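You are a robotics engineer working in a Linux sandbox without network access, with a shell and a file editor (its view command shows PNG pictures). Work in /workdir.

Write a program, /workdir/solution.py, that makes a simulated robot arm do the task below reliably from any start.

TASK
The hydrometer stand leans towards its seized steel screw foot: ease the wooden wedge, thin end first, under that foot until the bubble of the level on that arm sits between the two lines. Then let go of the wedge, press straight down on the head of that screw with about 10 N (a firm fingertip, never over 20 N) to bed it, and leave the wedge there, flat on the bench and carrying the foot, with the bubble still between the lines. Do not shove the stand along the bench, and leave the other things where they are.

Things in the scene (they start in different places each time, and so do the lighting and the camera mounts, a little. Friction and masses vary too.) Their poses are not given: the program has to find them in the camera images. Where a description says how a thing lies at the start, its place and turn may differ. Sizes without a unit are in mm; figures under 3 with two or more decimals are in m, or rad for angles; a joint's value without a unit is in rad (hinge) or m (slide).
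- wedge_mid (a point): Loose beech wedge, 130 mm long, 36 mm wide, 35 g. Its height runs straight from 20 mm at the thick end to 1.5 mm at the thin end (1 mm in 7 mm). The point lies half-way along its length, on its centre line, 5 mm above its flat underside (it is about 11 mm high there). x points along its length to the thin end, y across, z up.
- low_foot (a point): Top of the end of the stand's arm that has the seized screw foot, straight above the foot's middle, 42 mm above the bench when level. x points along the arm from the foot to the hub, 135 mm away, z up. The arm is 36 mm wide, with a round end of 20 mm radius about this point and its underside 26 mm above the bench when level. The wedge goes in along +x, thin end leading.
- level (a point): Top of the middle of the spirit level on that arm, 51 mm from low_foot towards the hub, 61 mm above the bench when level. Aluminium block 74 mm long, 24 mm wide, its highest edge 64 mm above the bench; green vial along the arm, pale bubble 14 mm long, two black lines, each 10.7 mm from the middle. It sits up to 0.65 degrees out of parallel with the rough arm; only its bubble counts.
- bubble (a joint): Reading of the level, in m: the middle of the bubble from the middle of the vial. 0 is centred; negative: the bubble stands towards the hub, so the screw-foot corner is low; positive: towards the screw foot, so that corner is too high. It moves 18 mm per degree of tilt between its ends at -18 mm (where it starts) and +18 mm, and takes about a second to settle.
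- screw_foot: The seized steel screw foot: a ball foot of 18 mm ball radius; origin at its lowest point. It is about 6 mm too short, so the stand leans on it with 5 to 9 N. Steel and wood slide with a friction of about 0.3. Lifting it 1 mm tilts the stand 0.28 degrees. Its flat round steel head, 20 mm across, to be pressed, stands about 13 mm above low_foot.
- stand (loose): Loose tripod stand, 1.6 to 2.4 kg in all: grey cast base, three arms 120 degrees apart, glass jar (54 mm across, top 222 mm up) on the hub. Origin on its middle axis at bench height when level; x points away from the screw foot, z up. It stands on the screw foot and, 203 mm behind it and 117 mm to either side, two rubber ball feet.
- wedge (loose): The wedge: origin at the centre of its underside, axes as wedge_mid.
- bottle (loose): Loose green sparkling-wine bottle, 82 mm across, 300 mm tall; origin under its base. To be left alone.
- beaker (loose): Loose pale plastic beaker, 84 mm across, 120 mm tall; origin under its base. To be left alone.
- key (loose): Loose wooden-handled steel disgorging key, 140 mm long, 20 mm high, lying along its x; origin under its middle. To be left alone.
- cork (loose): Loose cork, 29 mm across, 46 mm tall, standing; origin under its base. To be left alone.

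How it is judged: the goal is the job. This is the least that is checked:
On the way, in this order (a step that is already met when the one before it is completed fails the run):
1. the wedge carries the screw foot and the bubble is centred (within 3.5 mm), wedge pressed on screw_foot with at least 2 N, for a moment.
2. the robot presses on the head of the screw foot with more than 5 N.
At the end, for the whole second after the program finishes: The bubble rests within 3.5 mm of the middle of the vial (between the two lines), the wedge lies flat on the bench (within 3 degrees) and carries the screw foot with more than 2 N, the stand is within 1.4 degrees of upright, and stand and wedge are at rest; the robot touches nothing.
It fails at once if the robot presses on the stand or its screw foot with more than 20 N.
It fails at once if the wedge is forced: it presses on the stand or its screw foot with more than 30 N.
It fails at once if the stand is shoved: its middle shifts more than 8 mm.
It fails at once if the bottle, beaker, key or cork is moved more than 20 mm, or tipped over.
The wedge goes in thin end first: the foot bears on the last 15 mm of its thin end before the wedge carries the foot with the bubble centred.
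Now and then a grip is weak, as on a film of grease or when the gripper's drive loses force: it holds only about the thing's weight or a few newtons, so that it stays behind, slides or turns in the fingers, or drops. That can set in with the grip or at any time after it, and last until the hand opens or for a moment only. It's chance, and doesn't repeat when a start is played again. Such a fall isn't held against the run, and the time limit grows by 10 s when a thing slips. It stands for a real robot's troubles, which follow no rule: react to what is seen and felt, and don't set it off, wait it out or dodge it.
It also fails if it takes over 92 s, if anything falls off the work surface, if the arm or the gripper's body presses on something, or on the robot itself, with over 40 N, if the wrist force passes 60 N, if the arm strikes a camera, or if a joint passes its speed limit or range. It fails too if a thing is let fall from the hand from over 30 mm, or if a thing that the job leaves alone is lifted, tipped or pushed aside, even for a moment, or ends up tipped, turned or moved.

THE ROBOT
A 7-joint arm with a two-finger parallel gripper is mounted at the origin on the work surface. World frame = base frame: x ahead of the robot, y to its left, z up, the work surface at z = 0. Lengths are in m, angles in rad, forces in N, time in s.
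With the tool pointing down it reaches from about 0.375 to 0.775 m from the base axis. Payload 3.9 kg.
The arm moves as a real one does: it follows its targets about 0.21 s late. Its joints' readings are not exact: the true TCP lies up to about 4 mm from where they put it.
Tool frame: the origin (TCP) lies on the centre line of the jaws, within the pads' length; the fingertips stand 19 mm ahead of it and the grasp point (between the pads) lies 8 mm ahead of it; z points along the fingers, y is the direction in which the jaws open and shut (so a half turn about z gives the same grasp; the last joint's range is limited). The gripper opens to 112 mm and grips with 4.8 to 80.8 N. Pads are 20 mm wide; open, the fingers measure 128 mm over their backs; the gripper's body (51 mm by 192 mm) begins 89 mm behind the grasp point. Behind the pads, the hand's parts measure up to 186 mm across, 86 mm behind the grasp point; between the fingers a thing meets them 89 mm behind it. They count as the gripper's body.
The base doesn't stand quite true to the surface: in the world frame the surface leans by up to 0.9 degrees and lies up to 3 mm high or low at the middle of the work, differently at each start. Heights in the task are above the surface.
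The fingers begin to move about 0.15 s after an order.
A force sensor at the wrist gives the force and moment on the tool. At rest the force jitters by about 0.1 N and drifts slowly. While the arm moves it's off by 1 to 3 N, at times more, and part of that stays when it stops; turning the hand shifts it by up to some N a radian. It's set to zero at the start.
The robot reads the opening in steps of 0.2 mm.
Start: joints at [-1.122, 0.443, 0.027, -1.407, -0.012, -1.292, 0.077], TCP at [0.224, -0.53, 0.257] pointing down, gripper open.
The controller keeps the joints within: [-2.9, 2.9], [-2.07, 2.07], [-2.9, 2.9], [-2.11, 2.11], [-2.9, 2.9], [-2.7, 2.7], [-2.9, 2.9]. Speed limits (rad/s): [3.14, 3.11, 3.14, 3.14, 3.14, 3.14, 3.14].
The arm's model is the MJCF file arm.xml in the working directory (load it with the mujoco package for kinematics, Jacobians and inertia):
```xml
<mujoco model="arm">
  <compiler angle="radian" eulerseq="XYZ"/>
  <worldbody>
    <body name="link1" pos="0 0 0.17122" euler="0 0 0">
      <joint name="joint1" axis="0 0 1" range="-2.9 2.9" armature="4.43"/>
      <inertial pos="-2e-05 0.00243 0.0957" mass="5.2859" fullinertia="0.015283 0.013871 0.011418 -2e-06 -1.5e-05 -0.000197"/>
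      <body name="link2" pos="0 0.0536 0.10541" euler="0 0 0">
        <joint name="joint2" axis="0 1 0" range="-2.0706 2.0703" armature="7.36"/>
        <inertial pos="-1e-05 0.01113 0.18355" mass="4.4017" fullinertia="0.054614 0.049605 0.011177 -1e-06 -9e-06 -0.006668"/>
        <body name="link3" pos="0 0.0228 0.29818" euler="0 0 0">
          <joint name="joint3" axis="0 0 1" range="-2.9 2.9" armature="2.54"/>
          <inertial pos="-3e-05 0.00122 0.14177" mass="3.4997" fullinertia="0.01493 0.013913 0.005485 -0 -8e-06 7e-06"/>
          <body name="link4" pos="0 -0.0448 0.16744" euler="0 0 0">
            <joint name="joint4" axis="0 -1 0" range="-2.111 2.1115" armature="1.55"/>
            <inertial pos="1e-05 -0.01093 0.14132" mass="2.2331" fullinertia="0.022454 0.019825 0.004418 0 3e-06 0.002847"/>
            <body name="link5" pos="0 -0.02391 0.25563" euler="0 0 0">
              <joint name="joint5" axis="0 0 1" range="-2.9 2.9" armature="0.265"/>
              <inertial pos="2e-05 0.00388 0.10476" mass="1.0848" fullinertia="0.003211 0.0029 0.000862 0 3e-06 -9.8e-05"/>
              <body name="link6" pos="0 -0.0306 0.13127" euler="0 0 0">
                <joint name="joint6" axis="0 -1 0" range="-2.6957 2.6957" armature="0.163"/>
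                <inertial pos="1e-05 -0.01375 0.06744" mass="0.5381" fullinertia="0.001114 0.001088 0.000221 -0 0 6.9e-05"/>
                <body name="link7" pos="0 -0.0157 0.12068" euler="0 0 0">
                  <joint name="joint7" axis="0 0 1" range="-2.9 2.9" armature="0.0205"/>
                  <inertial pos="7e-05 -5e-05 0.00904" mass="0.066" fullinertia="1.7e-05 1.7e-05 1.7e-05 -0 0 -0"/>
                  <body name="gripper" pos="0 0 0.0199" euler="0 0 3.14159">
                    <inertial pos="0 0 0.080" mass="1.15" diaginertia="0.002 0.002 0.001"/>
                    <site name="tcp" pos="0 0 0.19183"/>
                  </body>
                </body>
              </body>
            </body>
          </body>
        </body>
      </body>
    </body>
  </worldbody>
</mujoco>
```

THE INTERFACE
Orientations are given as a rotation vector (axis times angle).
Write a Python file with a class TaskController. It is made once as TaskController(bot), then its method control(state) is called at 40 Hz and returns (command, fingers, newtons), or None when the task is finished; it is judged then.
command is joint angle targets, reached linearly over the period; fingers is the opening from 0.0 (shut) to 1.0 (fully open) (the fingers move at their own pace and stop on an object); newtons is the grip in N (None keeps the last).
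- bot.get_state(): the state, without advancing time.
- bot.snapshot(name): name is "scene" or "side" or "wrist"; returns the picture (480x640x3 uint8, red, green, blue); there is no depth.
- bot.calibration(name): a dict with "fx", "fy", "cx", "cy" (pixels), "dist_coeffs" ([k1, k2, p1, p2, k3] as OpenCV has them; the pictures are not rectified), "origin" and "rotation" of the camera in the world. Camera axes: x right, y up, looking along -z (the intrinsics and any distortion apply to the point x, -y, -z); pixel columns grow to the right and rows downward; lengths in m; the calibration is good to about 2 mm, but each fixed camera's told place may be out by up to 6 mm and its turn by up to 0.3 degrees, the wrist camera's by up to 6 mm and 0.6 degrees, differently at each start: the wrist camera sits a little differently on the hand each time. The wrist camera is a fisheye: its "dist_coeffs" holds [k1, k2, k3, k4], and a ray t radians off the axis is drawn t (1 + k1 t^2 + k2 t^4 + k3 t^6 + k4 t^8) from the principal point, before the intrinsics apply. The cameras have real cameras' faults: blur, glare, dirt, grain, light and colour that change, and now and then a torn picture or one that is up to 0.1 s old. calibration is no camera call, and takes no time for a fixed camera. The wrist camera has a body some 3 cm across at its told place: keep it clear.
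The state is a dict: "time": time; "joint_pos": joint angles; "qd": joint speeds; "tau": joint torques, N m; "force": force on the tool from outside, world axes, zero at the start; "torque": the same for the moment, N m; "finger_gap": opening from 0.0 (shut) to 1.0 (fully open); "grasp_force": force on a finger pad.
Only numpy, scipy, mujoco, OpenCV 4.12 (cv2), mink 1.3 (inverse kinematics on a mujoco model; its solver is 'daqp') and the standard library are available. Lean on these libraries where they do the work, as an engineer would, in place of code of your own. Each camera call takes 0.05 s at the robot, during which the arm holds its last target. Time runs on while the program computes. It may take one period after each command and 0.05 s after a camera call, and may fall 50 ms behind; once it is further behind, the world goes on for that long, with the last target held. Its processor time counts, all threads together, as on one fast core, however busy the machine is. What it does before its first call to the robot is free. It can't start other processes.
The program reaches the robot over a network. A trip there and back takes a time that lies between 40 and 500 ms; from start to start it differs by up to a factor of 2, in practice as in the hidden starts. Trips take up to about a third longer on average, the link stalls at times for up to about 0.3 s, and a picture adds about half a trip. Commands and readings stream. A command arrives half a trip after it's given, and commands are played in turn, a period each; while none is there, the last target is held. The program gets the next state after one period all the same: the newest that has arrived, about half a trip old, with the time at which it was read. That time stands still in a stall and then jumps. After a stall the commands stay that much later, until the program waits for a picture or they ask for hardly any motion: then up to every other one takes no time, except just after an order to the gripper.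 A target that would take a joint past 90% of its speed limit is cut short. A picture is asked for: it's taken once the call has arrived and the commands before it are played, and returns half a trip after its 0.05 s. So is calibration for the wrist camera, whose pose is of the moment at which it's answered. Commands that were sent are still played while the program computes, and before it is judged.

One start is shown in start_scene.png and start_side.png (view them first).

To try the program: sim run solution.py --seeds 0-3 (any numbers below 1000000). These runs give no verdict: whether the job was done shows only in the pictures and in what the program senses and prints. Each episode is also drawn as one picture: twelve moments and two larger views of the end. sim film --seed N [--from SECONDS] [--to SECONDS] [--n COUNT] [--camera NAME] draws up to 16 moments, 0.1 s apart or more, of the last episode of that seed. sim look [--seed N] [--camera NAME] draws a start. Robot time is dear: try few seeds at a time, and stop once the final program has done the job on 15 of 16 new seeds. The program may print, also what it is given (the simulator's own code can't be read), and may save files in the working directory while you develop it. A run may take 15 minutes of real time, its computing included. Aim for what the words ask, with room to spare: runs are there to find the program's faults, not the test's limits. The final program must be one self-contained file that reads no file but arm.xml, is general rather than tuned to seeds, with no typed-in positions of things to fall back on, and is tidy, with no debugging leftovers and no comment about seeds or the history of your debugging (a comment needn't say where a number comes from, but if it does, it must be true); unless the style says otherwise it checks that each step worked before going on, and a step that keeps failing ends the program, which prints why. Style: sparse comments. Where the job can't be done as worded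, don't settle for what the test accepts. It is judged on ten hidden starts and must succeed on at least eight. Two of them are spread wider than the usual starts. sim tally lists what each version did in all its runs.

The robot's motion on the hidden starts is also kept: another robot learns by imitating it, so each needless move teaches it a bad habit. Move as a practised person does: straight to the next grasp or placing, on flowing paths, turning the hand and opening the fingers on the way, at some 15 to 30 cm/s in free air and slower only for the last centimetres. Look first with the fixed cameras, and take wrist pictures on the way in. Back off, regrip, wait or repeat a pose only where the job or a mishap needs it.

View /workdir/start_scene.png

View /workdir/start_side.png

```bash
cd /workdir; ls -la; cat arm.xml | head -5; sim --help; sim run --help; sim look --help; sim film --help; nproc; python -V; pip list 2>/dev/null
```

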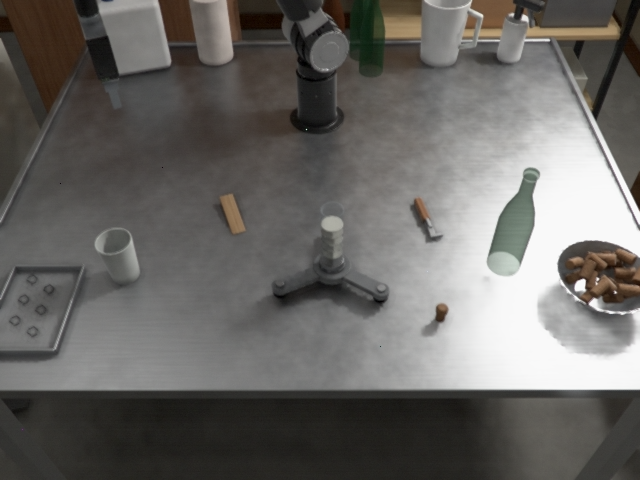

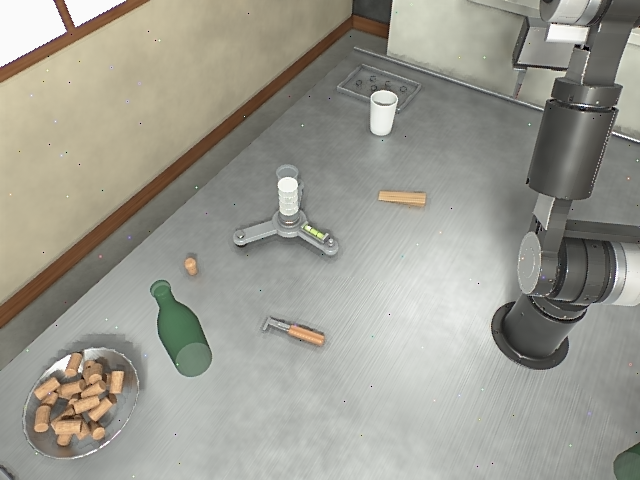

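```text
total 712
drwxr-xr-x  3 agent agent   4096 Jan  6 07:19 .
drwxr-xr-x 23 root  root    4096 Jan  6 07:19 ..
-rw-r--r--  1 agent agent   2406 Jan  1  1970 arm.xml
drwxr-xr-x  2 agent agent   4096 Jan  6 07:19 pics
-rw-r--r--  1 agent agent 328665 Jan  1  1970 start_scene.png
-rw-r--r--  1 agent agent 377901 Jan  1  1970 start_side.png
<mujoco model="arm">
  <compiler angle="radian" eulerseq="XYZ"/>
  <worldbody>
    <body name="link1" pos="0 0 0.17122" euler="0 0 0">
      <joint name="joint1" axis="0 0 1" range="-2.9 2.9" armature="4.43"/>
usage: sim [-h] {run,look,film,tally} ...

positional arguments:
  {run,look,film,tally}

options:
  -h, --help            show this help message and exit
usage: sim run [-h] [--seeds SEEDS] [--film] program

positional arguments:
  program

options:
  -h, --help     show this help message and exit
  --seeds SEEDS
  --film
usage: sim look [-h] [--seed SEED] [--camera CAMERA]

options:
  -h, --help       show this help message and exit
  --seed SEED
  --camera CAMERA
usage: sim film [-h] [--seed SEED] [--from START] [--to STOP] [--n N]
                [--camera CAMERA]

options:
  -h, --help       show this help message and exit
  --seed SEED
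  --from START
  --to STOP
  --n N
  --camera CAMERA
4
Python 3.13.15
```

```bash
cd /workdir; for s in 0 1 2; do sim look --seed $s; done; sim look --seed 0 --camera wrist; ls pics; sim tally
```

```text
picture: /workdir/pics/look_1.png
picture: /workdir/pics/look_2.png
picture: /workdir/pics/look_3.png
picture: /workdir/pics/look_4.png
look_1.png
look_2.png
look_3.png
look_4.png
no runs yet
```

View /workdir/pics/look_1.png

View /workdir/pics/look_2.png

View /workdir/pics/look_4.png

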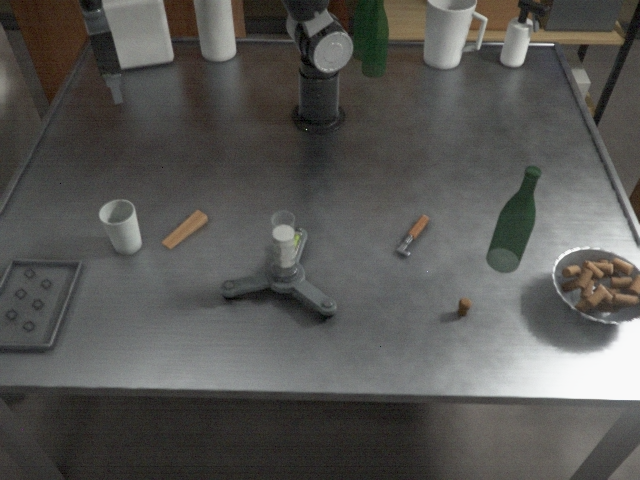

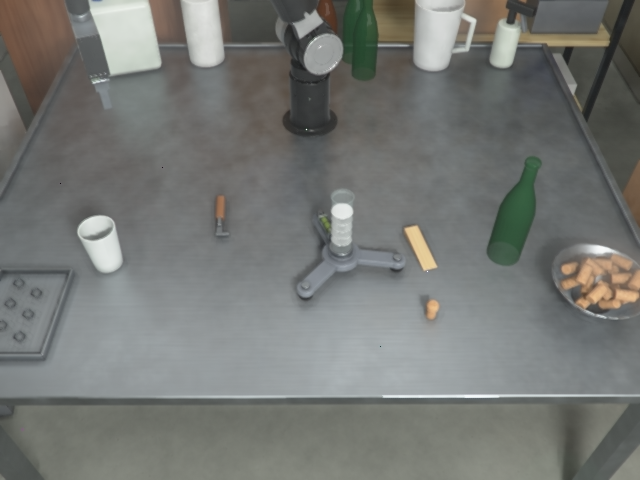

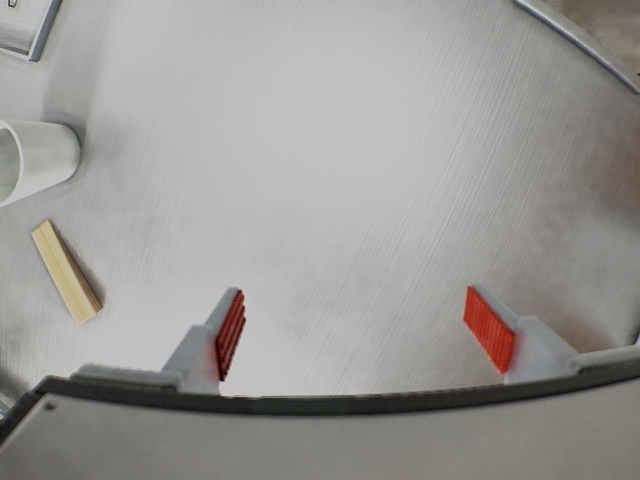

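```bash
cd /workdir; mkdir -p data; cat > probe.py <<'E'
import numpy as np, pickle, time, os
class TaskController:
    def __init__(s, bot):
        s.bot=bot
    def control(s, st):
        b=s.bot; d={'st':st}
        t=[b.get_state()['time']]
        for n in ['scene','side','wrist']:
            d[n]=b.snapshot(n); t.append(b.get_state()['time']); d[n+'_c']=b.calibration(n); t.append(b.get_state()['time'])
        k=len([f for f in os.listdir('/workdir/data') if f.startswith('p')])
        print(k,np.round(t,3))
        if k==0: print(st,[d[n+'_c'] for n in ['scene','side','wrist']])
        pickle.dump(d,open(f'/workdir/data/p{time.time_ns()}.pk','wb'))
        return None
E
time sim run probe.py --seeds 0-11; ls data
```

```text
seed 0: ran (1.73 s)
  peaks (forces smoothed over 0.04 s; joint_speed as a share of its limit): {'wrist_N': 0.15, 'joint_speed': 0.0}
  printed:
    1 [0.    0.1   0.1   0.217 0.217 0.35  0.408]
seed 1: ran (1.83 s)
  peaks (forces smoothed over 0.04 s; joint_speed as a share of its limit): {'wrist_N': 0.02, 'joint_speed': 0.0}
  printed:
    2 [0.    0.108 0.108 0.275 0.275 0.433 0.492]
seed 2: ran (1.69 s)
  peaks (forces smoothed over 0.04 s; joint_speed as a share of its limit): {'wrist_N': 0.15, 'joint_speed': 0.0}
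  printed:
    0 [0.    0.1   0.1   0.208 0.208 0.333 0.375]
    {'time': 0.0, 'joint_pos': array([-1.12204528,  0.44352767,  0.02751204, -1.40801363, -0.01211983,
           -1.29156597,  0.07700734]), 'qd': array([ 3.78592912e-04,  2.16189213e-04,  2.33015390e-04, -8.91048095e-05,
            4.56258768e-04, -4.69989723e-04,  1.39250711e-04]), 'tau': array([-2.71565623e-01, -4.03006945e+01, -1.55801603e+00,  1.78717087e+01,
           -7.52084618e-01,  2.18038606e-02, -1.05080528e-03]), 'force': array([0., 0., 0.]), 'torque': array([ 0.00152024,  0.00793117, -0.00431961]), 'grasp_force': 0.0, 'finger_gap': 1.0008385370205173} [{'fx': 616.6666666666666, 'fy': 616.6666666666666, 'cx': 319.5, 'cy': 239.5, 'dist_coeffs': array([0., 0., 0., 0., 0.]), 'origin': array([1.59113678, 0.03189258, 1.16714524]), 'rotation': array([0.56991749, 0.58923225, 1.50868909])}, {'fx': 486.76, 'fy': 486.76, 'cx': 316.42, 'cy': 217.2, 'dist_coeffs': array([0., 0., 0., 0., 0.]), 'origin': array([0.09909196, 0.69242867, 1.03784573]), 'rotation': array([ 0.28922015, -0.89737688, -2.39582641])}, {'fx': 419.3, 'fy': 419.0, 'cx': 319.5, 'cy': 239.5, 'dist_coeffs': array([-0.012,  0.   ,  0.   ,  0.   ]), 'origin': array([ 0.27171207, -0.59980705,  0.42974813]), 'rotation': array([-0.07606675,  0.37320311, -2.71840001])}]
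seed 3: ran (1.85 s)
  peaks (forces smoothed over 0.04 s; joint_speed as a share of its limit): {'wrist_N': 0.02, 'joint_speed': 0.0}
  printed:
    3 [0.    0.125 0.125 0.283 0.283 0.442 0.517]
seed 4: ran (1.82 s)
  peaks (forces smoothed over 0.04 s; joint_speed as a share of its limit): {'wrist_N': 0.15, 'joint_speed': 0.0}
  printed:
    4 [0.    0.117 0.117 0.258 0.258 0.417 0.483]
seed 5: ran (1.73 s)
  peaks (forces smoothed over 0.04 s; joint_speed as a share of its limit): {'wrist_N': 0.15, 'joint_speed': 0.0}
  printed:
    6 [0.    0.1   0.1   0.225 0.225 0.35  0.408]
seed 6: ran (1.86 s)
  peaks (forces smoothed over 0.04 s; joint_speed as a share of its limit): {'wrist_N': 0.15, 'joint_speed': 0.0}
  printed:
    5 [0.    0.125 0.125 0.283 0.283 0.45  0.517]
seed 7: ran (1.82 s)
  peaks (forces smoothed over 0.04 s; joint_speed as a share of its limit): {'wrist_N': 0.14, 'joint_speed': 0.0}
  printed:
    7 [0.    0.117 0.117 0.267 0.267 0.425 0.492]
seed 8: ran (1.72 s)
  peaks (forces smoothed over 0.04 s; joint_speed as a share of its limit): {'wrist_N': 0.02, 'joint_speed': 0.0}
  printed:
    9 [0.    0.108 0.108 0.217 0.217 0.342 0.392]
seed 9: ran (1.72 s)
  peaks (forces smoothed over 0.04 s; joint_speed as a share of its limit): {'wrist_N': 0.03, 'joint_speed': 0.0}
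  printed:
    10 [0.    0.1   0.1   0.225 0.225 0.35  0.4  ]
seed 10: ran (1.69 s)
  peaks (forces smoothed over 0.04 s; joint_speed as a share of its limit): {'wrist_N': 0.14, 'joint_speed': 0.0}
  printed:
    8 [0.    0.092 0.092 0.208 0.208 0.325 0.367]
seed 11: ran (1.82 s)
  peaks (forces smoothed over 0.04 s; joint_speed as a share of its limit): {'wrist_N': 0.02, 'joint_speed': 0.0}
  printed:
    11 [0.    0.125 0.125 0.275 0.275 0.417 0.483]
12 run
p1799220038210219225.pk
p1799220038269909748.pk
p1799220038407298006.pk
p1799220038715226886.pk
p1799220041773268954.pk
p1799220041820546187.pk
p1799220041871531874.pk
p1799220042280830857.pk
p1799220045061278285.pk
p1799220045247533979.pk
p1799220045363287481.pk
p1799220045897037273.pk

real	0m10.778s
user	0m0.029s
sys	0m0.004s
```

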